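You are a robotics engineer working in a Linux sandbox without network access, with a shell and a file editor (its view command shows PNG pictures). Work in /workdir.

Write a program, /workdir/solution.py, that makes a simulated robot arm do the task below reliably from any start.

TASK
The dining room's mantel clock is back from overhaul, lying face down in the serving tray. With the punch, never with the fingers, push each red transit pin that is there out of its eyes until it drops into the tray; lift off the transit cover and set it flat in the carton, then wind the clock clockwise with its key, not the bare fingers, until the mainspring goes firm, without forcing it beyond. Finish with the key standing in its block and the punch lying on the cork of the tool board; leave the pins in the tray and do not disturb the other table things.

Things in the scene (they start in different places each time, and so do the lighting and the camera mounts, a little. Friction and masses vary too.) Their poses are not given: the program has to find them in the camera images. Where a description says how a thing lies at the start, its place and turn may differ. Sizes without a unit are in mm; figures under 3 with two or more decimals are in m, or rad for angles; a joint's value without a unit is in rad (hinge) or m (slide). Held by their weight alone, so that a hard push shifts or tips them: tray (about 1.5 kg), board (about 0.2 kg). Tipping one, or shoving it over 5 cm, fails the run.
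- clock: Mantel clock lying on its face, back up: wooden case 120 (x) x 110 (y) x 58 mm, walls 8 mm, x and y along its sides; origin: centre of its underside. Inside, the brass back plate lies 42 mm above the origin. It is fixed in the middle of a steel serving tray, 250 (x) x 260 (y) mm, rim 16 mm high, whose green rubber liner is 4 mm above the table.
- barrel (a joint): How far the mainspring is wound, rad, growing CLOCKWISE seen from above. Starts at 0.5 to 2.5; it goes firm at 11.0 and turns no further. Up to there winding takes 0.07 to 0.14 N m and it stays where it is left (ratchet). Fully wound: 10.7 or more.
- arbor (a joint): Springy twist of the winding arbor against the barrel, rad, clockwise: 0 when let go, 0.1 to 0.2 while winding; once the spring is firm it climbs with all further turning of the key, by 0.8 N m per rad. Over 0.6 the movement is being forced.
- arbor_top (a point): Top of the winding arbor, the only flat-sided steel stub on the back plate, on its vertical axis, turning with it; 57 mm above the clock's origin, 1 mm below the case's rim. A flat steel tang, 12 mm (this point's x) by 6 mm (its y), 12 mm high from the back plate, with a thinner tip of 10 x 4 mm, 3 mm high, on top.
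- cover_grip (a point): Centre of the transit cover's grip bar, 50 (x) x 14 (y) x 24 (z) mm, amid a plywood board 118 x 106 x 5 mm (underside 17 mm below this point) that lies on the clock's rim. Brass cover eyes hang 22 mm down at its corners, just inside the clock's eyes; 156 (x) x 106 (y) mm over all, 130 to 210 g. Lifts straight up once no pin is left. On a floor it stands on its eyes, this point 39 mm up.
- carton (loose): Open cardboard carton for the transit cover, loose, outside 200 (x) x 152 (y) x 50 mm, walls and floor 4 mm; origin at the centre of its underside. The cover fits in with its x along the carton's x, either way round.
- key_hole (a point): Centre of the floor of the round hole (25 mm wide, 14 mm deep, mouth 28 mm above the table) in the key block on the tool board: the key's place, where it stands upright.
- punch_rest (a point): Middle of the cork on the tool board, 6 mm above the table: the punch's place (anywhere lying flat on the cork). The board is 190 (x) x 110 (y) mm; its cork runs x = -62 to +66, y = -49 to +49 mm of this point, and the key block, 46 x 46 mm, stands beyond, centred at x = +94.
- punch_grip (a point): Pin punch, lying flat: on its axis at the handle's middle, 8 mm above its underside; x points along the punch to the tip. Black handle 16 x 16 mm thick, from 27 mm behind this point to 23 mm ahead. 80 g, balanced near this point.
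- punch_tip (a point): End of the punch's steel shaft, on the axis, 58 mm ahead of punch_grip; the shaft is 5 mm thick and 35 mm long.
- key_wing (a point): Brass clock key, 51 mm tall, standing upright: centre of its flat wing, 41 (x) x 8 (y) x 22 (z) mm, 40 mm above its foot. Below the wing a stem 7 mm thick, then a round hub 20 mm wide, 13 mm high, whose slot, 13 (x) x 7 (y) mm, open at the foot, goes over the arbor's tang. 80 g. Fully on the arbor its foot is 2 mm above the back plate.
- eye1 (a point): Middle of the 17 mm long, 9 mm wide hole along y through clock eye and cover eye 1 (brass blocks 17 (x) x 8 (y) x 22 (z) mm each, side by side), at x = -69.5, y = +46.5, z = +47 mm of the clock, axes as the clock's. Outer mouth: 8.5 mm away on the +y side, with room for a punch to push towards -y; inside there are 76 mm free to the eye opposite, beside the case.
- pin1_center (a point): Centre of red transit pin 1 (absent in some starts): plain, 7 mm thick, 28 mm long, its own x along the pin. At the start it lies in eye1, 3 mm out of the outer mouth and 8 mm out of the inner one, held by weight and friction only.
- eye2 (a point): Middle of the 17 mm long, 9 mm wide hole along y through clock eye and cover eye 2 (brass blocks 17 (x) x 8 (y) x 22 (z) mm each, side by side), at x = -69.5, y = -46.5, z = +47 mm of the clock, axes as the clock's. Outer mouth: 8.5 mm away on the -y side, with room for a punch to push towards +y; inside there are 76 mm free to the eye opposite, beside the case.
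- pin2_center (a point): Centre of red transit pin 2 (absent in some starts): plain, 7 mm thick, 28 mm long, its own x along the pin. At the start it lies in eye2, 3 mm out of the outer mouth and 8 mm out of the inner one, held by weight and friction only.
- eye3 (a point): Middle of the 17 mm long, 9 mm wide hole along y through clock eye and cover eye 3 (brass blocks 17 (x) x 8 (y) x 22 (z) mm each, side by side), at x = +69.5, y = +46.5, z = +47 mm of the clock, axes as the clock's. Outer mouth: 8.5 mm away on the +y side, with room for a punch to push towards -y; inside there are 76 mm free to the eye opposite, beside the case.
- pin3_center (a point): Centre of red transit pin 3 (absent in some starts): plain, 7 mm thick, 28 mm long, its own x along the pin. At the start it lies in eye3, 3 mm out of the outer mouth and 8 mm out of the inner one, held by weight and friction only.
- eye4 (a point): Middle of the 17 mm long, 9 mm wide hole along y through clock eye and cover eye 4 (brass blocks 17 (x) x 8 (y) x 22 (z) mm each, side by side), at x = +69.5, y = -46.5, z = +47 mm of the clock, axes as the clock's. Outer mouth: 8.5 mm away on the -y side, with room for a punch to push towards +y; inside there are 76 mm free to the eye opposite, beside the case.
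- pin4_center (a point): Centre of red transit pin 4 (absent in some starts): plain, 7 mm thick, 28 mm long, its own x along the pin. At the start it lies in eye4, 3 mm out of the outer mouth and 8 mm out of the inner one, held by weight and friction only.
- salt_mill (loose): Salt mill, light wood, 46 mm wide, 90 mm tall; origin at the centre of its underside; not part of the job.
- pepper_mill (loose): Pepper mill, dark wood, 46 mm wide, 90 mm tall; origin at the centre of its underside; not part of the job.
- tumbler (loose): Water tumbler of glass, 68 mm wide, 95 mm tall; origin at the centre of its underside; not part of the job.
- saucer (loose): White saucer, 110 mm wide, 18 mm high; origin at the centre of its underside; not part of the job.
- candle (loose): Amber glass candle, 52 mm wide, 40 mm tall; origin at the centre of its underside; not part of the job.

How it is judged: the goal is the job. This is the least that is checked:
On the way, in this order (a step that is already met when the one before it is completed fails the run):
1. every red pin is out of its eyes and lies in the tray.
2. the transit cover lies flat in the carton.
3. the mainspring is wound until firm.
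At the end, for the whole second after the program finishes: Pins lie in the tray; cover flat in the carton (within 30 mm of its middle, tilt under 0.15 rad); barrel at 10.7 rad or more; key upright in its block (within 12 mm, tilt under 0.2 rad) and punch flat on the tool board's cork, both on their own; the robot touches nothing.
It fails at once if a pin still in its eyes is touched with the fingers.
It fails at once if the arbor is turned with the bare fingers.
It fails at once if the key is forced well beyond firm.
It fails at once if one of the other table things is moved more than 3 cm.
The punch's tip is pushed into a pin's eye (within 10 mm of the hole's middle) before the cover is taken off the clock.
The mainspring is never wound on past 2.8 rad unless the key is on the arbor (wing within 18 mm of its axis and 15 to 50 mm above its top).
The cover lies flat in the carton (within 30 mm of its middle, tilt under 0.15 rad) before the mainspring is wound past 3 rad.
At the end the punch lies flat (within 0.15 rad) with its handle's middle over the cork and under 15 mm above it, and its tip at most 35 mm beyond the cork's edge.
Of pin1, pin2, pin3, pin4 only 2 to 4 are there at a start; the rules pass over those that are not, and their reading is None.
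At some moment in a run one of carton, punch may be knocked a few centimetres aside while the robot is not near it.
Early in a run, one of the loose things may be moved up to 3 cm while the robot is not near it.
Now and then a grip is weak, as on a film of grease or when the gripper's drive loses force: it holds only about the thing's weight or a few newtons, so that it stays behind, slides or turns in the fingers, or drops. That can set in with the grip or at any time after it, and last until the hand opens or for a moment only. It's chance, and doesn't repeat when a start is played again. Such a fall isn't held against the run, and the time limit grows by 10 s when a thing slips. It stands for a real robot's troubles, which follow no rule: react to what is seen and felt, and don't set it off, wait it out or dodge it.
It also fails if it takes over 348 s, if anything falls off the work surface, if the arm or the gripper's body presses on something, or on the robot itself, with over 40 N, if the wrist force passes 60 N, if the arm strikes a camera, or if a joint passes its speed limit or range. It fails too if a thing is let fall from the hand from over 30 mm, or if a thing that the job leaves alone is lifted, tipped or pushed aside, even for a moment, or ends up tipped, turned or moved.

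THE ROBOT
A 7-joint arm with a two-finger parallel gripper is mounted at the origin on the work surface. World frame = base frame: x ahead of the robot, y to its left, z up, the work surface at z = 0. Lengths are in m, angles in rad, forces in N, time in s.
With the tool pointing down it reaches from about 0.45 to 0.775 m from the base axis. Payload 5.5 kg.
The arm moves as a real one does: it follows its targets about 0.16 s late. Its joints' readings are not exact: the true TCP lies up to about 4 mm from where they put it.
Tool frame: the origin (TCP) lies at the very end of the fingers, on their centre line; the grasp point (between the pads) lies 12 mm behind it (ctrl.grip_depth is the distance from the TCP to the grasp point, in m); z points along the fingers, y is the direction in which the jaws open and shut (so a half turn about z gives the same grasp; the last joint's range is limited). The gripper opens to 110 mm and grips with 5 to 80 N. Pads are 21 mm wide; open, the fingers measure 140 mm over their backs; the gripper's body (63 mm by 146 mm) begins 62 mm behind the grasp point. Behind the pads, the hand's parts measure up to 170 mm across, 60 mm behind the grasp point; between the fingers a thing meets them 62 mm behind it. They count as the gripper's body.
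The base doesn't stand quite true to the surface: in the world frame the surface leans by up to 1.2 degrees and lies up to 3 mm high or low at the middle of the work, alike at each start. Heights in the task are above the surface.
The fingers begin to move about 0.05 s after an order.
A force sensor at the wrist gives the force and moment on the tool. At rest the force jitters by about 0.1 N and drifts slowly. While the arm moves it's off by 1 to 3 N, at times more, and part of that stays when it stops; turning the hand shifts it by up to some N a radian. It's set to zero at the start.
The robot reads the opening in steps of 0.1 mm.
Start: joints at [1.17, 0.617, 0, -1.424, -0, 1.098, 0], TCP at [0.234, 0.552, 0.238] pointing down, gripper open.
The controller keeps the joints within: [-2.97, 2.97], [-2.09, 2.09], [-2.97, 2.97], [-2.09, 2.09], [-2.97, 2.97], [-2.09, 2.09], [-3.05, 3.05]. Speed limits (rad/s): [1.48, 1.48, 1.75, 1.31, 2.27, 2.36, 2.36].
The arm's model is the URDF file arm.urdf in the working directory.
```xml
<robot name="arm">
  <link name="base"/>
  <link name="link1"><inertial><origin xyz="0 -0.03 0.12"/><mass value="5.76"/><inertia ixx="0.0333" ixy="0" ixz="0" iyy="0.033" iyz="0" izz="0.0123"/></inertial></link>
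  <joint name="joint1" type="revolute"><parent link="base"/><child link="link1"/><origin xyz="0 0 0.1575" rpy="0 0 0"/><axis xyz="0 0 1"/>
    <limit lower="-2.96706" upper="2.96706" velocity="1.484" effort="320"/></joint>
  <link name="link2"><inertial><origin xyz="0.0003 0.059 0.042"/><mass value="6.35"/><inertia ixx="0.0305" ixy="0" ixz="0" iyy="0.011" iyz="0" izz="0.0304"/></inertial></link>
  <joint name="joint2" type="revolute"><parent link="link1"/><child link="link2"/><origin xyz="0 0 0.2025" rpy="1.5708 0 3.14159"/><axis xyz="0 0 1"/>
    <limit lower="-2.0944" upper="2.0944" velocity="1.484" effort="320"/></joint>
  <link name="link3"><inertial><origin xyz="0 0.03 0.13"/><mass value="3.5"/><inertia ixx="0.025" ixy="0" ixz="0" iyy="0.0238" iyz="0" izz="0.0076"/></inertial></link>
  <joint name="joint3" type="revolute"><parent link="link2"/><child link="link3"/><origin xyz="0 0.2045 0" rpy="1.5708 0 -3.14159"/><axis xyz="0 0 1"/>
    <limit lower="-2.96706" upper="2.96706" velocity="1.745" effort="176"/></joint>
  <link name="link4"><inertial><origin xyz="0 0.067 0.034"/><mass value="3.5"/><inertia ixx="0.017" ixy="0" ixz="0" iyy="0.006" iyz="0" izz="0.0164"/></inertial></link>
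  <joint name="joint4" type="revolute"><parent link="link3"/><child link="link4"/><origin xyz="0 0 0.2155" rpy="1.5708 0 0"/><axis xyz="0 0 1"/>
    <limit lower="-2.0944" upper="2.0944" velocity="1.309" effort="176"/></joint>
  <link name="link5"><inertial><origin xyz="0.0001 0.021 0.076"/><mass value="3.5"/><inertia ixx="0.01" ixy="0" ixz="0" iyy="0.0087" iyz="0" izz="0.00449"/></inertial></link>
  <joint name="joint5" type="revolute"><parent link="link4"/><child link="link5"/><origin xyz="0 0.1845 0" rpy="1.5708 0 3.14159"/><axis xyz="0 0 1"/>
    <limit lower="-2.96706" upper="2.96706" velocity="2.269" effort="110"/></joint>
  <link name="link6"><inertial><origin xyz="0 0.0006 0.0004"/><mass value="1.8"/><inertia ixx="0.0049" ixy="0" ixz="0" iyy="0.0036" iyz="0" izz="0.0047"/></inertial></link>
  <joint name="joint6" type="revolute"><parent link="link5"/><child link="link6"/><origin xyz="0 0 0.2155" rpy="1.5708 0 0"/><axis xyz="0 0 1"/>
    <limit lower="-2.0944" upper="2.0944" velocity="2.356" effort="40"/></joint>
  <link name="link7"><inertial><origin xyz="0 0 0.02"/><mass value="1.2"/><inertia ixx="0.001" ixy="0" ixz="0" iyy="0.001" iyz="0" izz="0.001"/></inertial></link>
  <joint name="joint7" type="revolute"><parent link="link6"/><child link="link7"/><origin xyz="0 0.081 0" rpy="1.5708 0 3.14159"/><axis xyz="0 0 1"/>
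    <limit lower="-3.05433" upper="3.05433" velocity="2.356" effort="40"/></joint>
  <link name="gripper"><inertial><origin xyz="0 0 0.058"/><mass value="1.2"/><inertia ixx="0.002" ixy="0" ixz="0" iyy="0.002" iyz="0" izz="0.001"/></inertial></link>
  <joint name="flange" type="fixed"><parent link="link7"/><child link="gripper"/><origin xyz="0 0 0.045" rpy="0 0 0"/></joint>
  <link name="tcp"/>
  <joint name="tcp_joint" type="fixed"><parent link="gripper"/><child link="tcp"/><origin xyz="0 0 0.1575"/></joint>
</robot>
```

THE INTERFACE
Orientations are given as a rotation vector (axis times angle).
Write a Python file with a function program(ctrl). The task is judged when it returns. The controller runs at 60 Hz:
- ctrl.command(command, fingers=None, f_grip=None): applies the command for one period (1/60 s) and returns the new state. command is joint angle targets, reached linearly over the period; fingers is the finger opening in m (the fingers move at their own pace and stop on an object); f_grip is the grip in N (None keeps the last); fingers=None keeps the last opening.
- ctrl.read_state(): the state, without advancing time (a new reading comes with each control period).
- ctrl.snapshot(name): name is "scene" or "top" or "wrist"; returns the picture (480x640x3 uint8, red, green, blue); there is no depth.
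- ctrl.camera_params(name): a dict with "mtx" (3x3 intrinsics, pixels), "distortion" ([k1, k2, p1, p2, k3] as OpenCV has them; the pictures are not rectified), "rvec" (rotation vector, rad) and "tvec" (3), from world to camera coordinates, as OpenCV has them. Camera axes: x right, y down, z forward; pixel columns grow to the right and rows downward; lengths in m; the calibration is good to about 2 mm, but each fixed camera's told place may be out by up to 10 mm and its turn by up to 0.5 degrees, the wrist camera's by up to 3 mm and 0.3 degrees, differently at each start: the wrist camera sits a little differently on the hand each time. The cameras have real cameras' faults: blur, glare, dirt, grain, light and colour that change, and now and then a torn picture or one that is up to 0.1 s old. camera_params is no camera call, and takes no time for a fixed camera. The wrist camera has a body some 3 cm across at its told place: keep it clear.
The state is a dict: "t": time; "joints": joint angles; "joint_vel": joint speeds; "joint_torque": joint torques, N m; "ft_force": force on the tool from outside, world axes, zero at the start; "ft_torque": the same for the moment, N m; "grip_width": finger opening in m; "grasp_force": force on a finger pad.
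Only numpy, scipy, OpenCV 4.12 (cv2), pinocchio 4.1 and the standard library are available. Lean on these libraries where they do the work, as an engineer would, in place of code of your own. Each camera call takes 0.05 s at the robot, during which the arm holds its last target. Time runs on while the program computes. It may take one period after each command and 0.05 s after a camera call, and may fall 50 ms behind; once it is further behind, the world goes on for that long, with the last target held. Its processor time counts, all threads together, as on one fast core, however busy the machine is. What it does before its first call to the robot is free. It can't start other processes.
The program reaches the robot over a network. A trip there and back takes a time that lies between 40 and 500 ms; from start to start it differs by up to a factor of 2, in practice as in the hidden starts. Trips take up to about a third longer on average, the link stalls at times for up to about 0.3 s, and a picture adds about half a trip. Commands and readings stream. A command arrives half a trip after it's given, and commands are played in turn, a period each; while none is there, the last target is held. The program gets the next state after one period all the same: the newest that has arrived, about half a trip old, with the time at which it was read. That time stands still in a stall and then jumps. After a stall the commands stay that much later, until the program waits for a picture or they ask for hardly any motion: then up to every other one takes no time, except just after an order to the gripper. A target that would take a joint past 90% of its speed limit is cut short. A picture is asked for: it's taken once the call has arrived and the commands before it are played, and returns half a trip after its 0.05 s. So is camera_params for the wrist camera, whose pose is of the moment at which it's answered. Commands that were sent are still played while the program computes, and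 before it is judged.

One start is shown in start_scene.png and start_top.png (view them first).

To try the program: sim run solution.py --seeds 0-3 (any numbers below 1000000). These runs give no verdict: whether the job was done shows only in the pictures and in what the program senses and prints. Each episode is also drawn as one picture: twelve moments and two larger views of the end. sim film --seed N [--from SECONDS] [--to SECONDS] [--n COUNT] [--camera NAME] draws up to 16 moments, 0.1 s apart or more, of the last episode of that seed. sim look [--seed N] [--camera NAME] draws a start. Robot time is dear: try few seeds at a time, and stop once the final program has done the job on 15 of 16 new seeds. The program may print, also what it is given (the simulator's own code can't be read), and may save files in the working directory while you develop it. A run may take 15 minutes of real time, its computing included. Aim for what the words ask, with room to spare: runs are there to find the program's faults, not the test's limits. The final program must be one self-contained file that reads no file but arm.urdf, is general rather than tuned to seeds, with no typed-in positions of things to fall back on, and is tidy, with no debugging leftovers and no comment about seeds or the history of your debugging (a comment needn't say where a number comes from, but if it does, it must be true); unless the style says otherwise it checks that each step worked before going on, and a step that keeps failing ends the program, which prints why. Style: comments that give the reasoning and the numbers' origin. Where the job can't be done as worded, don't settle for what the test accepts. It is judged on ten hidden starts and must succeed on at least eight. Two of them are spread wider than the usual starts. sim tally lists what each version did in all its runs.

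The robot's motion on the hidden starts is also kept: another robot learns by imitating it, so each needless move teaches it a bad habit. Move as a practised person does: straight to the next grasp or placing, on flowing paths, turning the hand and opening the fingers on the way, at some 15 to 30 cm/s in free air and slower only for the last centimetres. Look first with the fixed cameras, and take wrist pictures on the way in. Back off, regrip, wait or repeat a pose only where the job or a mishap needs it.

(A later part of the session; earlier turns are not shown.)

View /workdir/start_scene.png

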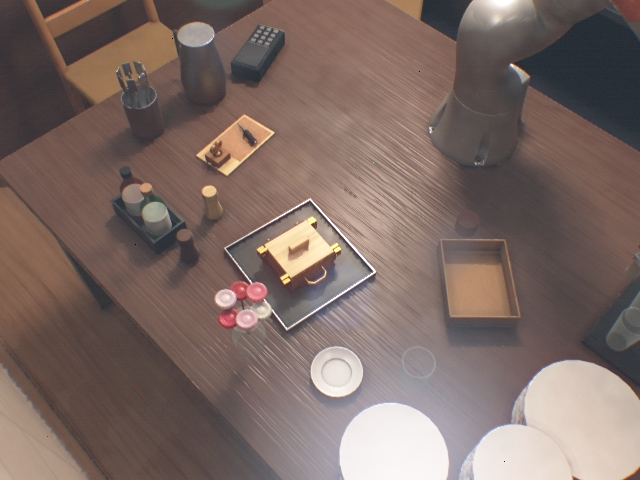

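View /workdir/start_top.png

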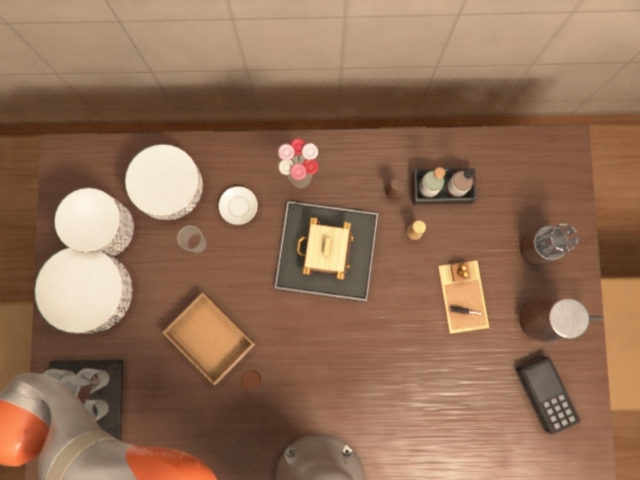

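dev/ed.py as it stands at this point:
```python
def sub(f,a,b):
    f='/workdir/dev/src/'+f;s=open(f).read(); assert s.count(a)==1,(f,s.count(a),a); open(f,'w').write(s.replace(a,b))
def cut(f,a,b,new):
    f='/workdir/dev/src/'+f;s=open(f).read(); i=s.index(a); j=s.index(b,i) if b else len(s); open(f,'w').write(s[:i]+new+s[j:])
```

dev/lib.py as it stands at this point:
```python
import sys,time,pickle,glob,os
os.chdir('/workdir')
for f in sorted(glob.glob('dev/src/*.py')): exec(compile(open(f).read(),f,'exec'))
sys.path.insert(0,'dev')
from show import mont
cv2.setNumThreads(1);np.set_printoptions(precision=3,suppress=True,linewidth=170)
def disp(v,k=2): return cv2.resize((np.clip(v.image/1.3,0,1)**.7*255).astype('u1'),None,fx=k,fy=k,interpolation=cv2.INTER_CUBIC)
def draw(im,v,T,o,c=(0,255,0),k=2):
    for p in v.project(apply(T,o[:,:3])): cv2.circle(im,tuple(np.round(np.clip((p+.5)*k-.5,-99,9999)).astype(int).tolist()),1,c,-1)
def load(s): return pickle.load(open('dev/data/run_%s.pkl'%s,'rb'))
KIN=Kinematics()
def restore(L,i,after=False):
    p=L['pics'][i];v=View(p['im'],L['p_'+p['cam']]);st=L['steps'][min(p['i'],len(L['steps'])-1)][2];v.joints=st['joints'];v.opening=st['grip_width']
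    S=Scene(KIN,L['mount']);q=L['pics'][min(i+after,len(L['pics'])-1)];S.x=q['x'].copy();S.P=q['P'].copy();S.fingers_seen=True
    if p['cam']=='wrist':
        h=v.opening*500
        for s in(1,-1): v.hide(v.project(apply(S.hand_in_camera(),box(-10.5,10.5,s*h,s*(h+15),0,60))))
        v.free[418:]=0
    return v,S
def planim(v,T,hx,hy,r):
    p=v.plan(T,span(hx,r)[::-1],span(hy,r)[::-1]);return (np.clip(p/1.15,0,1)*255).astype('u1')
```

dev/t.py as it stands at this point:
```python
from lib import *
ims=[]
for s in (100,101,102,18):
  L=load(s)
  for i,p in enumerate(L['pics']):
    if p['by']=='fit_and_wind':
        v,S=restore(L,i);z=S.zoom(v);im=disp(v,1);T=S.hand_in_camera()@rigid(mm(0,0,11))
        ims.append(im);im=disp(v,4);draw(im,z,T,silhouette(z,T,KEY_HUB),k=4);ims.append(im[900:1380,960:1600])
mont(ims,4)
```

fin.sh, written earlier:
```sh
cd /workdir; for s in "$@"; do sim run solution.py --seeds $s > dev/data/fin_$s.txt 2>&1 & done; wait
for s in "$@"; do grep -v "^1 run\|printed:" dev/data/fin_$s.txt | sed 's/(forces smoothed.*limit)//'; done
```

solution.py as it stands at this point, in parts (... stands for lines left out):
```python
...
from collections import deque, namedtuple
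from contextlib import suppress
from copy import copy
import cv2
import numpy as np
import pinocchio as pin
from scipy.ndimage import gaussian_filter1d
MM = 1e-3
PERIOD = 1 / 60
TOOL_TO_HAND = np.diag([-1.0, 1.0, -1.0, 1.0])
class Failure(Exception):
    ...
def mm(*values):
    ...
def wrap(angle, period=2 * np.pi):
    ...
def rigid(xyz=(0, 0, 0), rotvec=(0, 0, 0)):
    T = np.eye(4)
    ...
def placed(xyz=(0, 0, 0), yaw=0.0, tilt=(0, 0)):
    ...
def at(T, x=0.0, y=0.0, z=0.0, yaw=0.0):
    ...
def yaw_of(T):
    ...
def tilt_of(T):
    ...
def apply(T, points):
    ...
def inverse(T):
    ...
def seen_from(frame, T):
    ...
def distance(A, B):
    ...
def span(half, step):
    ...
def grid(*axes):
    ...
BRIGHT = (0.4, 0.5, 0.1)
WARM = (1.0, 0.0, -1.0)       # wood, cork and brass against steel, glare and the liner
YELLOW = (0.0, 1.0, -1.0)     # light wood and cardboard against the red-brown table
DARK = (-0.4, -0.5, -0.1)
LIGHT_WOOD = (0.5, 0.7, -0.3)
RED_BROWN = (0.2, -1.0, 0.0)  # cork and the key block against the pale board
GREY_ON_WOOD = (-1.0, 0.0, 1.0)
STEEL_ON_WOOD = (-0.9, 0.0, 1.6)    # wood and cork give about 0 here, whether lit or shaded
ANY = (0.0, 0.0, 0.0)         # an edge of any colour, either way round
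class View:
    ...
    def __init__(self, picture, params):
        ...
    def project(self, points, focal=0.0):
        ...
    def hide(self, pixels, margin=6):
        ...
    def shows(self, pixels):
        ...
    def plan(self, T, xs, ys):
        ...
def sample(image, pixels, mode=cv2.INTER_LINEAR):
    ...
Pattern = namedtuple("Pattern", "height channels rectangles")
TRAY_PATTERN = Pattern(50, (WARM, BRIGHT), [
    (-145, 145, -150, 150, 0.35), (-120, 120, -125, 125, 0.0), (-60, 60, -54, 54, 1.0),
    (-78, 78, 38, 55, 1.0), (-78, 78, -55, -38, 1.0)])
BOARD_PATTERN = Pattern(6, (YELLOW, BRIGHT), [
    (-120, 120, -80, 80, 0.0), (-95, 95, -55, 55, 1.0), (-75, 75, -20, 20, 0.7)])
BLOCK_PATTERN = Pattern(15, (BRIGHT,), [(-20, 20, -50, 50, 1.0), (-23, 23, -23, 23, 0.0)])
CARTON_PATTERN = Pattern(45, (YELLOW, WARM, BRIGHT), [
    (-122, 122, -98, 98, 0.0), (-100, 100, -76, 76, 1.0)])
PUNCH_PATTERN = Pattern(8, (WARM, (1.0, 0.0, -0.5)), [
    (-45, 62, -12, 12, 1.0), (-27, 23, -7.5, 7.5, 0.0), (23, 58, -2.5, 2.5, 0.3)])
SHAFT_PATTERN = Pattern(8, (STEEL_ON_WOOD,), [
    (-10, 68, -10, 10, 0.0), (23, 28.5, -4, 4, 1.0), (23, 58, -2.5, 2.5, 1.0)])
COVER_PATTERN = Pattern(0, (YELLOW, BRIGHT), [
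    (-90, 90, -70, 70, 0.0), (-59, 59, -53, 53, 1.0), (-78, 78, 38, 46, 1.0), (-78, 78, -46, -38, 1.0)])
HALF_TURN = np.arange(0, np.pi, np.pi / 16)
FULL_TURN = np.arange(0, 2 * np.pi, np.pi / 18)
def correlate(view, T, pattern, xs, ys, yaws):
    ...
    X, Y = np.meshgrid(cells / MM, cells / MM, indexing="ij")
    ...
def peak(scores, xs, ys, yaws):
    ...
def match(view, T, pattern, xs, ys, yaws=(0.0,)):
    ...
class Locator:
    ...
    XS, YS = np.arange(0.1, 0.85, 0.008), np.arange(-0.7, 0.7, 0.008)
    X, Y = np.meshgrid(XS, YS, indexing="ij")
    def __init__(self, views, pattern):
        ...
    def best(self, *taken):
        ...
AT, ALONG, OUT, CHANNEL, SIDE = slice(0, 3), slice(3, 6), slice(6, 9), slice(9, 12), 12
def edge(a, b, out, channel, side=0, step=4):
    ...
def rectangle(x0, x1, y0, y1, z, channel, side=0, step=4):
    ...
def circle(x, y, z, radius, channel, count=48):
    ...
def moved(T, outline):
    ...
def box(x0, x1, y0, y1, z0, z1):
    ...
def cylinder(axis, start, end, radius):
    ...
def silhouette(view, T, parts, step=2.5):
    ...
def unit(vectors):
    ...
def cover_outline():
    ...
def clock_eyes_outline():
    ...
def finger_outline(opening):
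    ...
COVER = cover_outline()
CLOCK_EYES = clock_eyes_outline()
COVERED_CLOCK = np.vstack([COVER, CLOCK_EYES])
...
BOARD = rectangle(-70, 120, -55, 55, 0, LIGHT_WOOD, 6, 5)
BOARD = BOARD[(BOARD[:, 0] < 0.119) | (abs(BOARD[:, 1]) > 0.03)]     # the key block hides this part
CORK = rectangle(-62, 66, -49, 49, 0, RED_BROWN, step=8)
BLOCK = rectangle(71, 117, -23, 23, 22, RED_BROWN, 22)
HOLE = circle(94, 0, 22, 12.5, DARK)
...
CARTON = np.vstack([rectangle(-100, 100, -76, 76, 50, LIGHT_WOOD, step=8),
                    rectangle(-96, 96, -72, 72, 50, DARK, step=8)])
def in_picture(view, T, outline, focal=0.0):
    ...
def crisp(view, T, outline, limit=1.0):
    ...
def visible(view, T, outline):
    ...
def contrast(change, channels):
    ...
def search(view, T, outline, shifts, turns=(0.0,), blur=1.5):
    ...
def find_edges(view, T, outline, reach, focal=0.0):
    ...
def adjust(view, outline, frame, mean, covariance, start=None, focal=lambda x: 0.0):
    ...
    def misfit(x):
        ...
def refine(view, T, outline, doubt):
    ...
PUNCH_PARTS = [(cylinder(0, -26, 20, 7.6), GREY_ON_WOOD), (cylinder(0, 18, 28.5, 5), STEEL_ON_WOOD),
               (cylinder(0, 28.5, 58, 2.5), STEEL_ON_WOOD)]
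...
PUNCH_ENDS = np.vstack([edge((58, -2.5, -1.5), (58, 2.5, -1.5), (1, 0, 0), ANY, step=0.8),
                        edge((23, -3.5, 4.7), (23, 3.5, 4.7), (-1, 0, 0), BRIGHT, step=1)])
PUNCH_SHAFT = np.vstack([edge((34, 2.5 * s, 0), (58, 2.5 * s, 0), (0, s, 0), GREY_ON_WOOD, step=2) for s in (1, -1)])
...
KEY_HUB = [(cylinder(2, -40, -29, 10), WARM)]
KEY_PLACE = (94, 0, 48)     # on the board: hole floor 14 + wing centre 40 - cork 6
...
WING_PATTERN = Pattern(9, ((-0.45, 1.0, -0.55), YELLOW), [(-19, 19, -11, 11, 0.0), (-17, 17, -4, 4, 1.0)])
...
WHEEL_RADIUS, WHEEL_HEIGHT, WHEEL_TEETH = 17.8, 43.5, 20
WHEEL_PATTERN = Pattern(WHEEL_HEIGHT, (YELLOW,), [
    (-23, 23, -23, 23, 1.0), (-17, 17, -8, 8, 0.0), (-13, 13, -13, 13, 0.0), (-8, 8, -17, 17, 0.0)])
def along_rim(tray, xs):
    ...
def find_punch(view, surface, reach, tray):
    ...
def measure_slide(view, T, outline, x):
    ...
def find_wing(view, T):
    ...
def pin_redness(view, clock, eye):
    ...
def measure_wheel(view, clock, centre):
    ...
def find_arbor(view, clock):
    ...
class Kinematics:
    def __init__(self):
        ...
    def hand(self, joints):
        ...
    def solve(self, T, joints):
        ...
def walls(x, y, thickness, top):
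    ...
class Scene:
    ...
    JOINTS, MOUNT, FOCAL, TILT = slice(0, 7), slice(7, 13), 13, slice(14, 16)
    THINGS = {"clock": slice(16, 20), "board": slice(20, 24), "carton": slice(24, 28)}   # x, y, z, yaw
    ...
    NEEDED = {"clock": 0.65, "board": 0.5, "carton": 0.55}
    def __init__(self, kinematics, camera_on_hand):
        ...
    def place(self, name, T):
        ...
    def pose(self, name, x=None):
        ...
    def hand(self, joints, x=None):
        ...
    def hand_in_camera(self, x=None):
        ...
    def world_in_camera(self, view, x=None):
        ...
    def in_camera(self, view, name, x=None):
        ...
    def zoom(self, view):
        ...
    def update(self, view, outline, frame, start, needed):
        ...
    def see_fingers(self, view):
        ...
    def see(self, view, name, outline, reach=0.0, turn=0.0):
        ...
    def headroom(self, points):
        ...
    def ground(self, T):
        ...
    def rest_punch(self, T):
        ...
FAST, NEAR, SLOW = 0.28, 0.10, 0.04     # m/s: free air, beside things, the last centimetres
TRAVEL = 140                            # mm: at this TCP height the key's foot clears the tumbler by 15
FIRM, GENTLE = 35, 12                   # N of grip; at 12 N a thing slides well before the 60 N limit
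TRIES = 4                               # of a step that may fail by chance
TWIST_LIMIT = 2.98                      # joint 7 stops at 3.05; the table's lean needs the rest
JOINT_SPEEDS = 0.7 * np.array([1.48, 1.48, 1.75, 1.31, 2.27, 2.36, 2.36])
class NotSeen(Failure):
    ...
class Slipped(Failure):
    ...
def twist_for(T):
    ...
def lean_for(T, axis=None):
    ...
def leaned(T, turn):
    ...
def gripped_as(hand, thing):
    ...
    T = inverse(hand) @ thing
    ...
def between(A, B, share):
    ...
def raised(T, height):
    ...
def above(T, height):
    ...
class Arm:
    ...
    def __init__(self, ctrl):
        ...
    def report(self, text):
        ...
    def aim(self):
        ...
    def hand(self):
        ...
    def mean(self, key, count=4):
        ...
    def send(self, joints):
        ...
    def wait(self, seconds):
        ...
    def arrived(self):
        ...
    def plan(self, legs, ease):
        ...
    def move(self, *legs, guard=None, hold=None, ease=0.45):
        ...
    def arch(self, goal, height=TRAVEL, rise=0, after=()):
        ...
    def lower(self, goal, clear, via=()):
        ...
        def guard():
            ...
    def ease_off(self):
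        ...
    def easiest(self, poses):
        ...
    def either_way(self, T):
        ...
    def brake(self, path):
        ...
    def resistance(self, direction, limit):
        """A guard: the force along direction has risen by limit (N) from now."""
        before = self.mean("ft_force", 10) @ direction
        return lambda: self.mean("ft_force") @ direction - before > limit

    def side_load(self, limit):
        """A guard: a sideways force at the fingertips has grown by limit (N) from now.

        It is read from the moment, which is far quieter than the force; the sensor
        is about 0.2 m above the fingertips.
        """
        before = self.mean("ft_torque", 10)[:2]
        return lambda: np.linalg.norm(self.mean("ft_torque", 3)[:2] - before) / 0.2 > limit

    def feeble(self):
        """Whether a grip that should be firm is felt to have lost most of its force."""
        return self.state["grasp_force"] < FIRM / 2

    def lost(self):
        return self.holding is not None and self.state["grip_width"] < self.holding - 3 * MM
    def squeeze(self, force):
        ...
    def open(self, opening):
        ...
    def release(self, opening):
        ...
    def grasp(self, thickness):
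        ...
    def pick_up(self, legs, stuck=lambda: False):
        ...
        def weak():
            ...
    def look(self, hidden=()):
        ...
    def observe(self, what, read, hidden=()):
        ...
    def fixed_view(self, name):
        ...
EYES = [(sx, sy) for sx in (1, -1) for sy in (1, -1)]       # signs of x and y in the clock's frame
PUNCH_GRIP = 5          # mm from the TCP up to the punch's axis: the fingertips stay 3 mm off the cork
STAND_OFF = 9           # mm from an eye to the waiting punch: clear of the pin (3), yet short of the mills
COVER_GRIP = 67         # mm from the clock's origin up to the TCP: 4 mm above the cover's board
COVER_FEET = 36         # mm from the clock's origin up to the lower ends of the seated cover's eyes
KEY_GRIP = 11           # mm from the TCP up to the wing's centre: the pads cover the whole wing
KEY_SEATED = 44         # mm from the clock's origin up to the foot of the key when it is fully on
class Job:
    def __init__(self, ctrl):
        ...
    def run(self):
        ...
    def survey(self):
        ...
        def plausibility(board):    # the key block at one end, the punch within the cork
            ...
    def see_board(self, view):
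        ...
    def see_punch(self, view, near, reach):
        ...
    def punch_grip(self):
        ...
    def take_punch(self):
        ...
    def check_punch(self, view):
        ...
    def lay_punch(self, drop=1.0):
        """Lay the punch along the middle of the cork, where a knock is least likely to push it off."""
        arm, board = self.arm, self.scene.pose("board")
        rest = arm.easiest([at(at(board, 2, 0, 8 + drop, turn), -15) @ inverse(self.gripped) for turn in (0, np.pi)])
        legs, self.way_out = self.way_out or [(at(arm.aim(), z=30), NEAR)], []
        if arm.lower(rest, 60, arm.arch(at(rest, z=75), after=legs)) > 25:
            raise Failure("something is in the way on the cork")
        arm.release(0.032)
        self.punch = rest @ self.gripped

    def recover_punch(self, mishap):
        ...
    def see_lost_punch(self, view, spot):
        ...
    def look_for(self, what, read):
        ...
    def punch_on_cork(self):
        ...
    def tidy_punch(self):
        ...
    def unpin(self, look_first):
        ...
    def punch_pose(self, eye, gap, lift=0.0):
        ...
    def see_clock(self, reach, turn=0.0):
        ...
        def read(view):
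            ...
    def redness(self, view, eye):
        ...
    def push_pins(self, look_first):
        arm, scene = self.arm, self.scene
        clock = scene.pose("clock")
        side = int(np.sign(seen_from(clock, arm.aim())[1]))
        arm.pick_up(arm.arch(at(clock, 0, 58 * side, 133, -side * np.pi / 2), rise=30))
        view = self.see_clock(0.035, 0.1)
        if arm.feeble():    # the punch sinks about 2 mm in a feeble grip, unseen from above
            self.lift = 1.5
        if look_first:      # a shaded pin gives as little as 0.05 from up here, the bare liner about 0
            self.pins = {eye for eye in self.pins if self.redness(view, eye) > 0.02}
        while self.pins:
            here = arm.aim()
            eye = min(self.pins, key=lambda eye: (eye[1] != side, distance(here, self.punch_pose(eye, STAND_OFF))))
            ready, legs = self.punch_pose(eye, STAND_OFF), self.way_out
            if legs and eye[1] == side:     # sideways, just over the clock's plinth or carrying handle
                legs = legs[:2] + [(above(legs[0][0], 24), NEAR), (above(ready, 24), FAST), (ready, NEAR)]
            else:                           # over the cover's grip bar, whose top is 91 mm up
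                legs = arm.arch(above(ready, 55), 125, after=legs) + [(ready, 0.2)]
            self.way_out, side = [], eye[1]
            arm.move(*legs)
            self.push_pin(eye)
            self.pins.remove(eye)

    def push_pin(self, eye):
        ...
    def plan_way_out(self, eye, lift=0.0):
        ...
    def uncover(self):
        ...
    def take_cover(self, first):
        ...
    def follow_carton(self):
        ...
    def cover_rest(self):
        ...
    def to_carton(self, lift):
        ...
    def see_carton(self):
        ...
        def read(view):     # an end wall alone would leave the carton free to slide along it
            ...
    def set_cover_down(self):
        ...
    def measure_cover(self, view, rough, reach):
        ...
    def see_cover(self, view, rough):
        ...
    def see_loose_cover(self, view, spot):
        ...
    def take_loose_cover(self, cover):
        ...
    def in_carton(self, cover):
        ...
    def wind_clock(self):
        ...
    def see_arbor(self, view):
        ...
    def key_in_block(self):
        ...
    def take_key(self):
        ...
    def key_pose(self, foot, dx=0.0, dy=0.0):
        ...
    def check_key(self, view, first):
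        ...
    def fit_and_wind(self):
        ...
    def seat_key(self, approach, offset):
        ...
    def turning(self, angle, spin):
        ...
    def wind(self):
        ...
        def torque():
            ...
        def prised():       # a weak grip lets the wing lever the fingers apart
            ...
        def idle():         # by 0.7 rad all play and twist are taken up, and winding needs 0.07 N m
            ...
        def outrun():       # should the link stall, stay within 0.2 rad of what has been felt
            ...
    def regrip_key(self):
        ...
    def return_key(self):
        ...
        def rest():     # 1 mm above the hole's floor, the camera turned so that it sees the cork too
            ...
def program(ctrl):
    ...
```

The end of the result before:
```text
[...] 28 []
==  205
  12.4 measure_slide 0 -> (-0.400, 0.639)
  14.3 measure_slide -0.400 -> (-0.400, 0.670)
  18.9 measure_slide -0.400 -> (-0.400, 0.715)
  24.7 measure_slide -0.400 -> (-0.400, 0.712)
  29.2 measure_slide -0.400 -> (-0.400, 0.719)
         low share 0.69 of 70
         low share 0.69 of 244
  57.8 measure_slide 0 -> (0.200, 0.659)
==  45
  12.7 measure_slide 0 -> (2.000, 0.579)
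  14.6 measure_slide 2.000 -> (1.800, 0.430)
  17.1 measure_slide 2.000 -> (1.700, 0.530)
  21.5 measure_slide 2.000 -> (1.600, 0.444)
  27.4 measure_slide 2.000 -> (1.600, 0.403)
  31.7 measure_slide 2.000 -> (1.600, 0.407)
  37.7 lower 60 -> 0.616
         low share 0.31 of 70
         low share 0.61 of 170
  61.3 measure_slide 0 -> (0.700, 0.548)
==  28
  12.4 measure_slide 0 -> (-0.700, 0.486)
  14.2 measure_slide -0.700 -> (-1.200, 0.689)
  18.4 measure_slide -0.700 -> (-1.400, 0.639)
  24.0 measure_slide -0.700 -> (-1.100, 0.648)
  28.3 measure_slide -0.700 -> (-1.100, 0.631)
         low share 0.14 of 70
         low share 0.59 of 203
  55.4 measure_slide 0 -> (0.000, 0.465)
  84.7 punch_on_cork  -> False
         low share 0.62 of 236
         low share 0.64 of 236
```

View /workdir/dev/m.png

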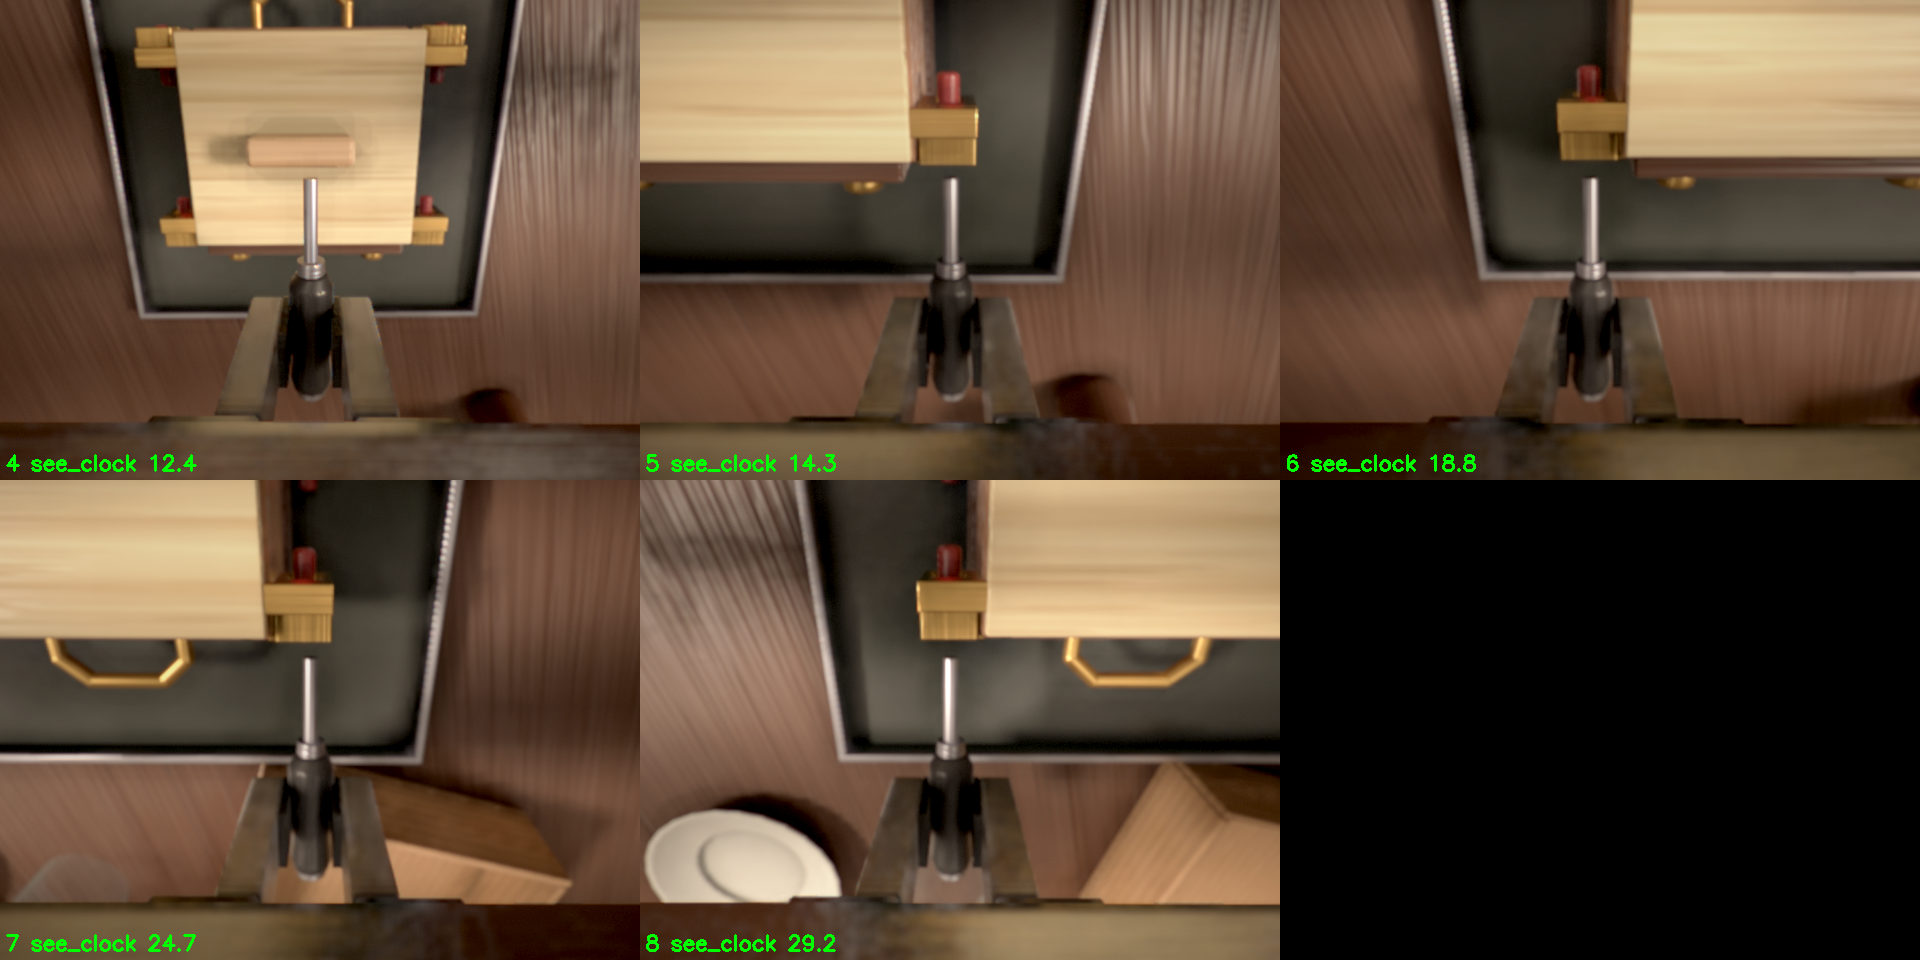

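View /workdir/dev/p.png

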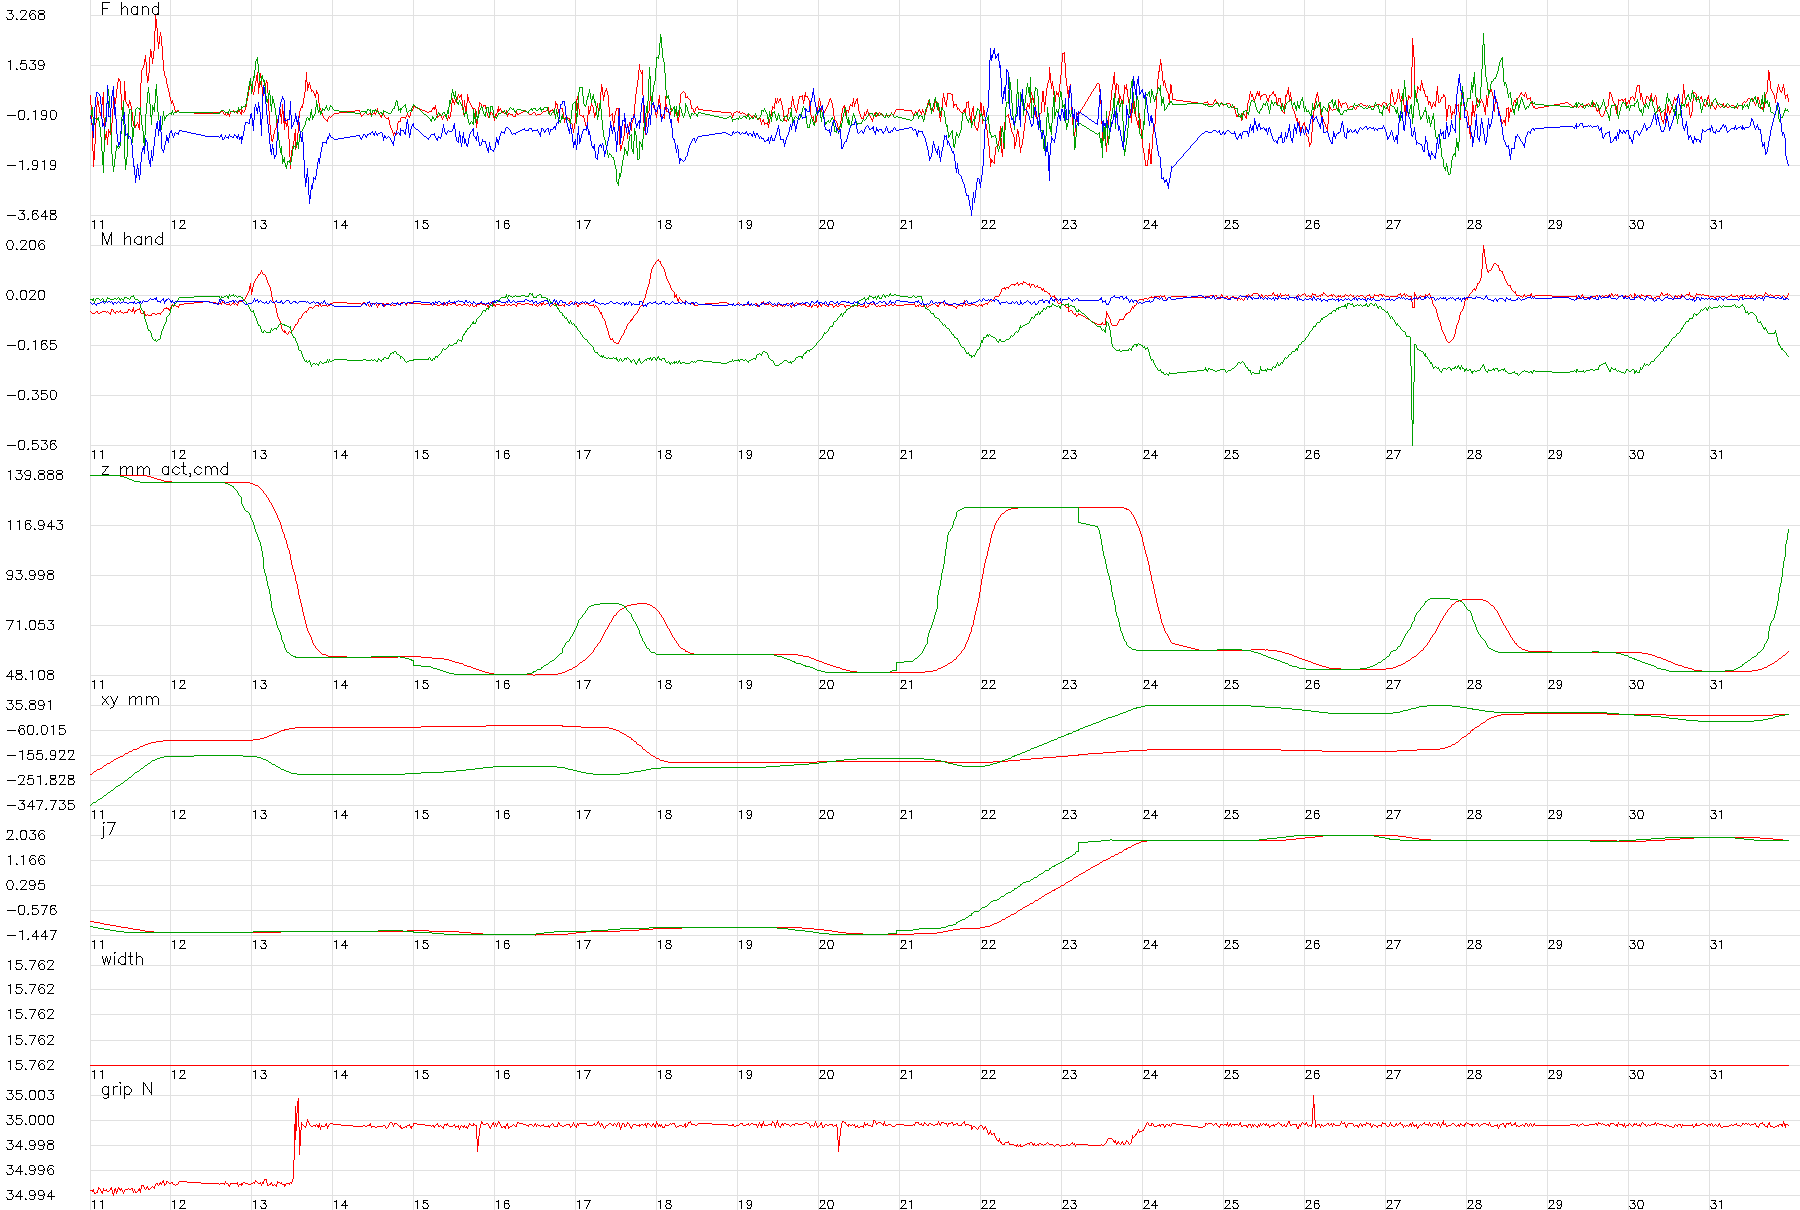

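```bash
cd /workdir/dev; cat > e.py <<'E'
from ed import *
cut('e_arm.py','''        It is read from the moment''','''    def feeble''','''        It is read from the moment, which is far quieter than the force; the sensor is about
        0.2 m above the fingertips.  The hand's own weight adds 1.5 N m per rad of lean, as measured.
        """
        def moment(count):
            up = self.scene.hand(self.mean("joints", count))[:3, 2]
            return (self.mean("ft_torque", count) - 1.5 * np.cross(up, (0, 0, 1)))[:2]

        before = moment(10)
        return lambda: np.linalg.norm(moment(3) - before) / 0.2 > limit

''')
sub('f_job.py','''        if arm.feeble():    # the punch sinks about 2 mm in a feeble grip, unseen from above
            self.lift = 1.5
''','''        # In a feeble grip the punch sinks about 3 mm, which from above looks like a slide of 2.
        if arm.feeble() or self.held_x > 1.5:
            self.lift = 3.0
''')
sub('f_job.py','''        rest = arm.easiest([at(at(board, 2, 0, 8 + drop, turn), -15) @ inverse(self.gripped) for turn in (0, np.pi)])
''','''        height = 8 + drop + max(self.lift, 0)
        rest = arm.easiest([at(at(board, 2, 0, height, turn), -15) @ inverse(self.gripped) for turn in (0, np.pi)])
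''')
sub('f_job.py','''        self.punch = rest @ self.gripped
''','''        self.punch = self.scene.rest_punch(rest @ self.gripped)
''')
E
python3 e.py; cat src/*.py > ../solution.py; cat > t.py <<'E'
from lib import *
for s in (205,28,45):
    L=load(s);out=[]
    for p in L['pics']:
        if p['by']!='see_clock' or KIN.hand(p['st']['joints'])[2,3]>.1: continue
        S=[x[2] for x in L['steps'][p['i']-9:p['i']+100]];M=np.array([(x['ft_torque']-1.5*np.cross(KIN.hand(x['joints'])[:3,2],(0,0,1)))[:2] for x in S]);out.append(np.linalg.norm(M-M[:10].mean(0),axis=1).max()/.2)
    print(s,np.round(out,2))
E
python3 t.py; bash fin.sh 300 301 302; bash fin.sh 303 304 305
```

```text
205 [0.18 0.21 0.22 0.17]
28 [0.14 0.12 0.2  0.15]
45 [2.99 0.15 0.14 0.16 0.12]
seed 300: ran (74.43 s, 2.14 s of it while the program computed)
  peaks : {'wrist_N': 4.13, 'joint_speed': 0.7}
    66 s: the mainspring is firm, at 0.23 N m after 10.4 rad
    Done: pins in the tray, cover in the carton, clock wound, key and punch put back.
seed 300 drawn, picture: /workdir/pics/film_57_300.png
seed 301: ran (80.48 s, 2.47 s of it while the program computed)
  peaks : {'wrist_N': 6.06, 'joint_speed': 0.7}
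    59 s: the key has turned in the fingers
    72 s: the mainspring is firm, at 0.25 N m after 9.0 rad
    Done: pins in the tray, cover in the carton, clock wound, key and punch put back.
seed 301 drawn, picture: /workdir/pics/film_59_301.png
seed 302: ran (89.65 s, 1.96 s of it while the program computed)
  peaks : {'wrist_N': 4.58, 'joint_speed': 0.7}
    80 s: the mainspring is firm, at 0.24 N m after 10.7 rad
    Done: pins in the tray, cover in the carton, clock wound, key and punch put back.
seed 302 drawn, picture: /workdir/pics/film_58_302.png
seed 303: ran (86.59 s, 2.55 s of it while the program computed)
  peaks : {'wrist_N': 4.82, 'joint_speed': 0.7}
    51 s: the grip is feeble; gripping anew
    78 s: the mainspring is firm, at 0.23 N m after 10.2 rad
    Done: pins in the tray, cover in the carton, clock wound, key and punch put back.
seed 303 drawn, picture: /workdir/pics/film_62_303.png
seed 304: ran (88.63 s, 2.77 s of it while the program computed)
  peaks : {'wrist_N': 4.99, 'joint_speed': 0.7}
    79 s: the mainspring is firm, at 0.24 N m after 10.5 rad
    Done: pins in the tray, cover in the carton, clock wound, key and punch put back.
seed 304 drawn, picture: /workdir/pics/film_61_304.png
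seed 305: ran (89.67 s, 2.01 s of it while the program computed)
  peaks : {'wrist_N': 11.94, 'joint_speed': 0.7}
    81 s: the mainspring is firm, at 0.24 N m after 10.5 rad
    Done: pins in the tray, cover in the carton, clock wound, key and punch put back.
seed 305 drawn, picture: /workdir/pics/film_60_305.png
```

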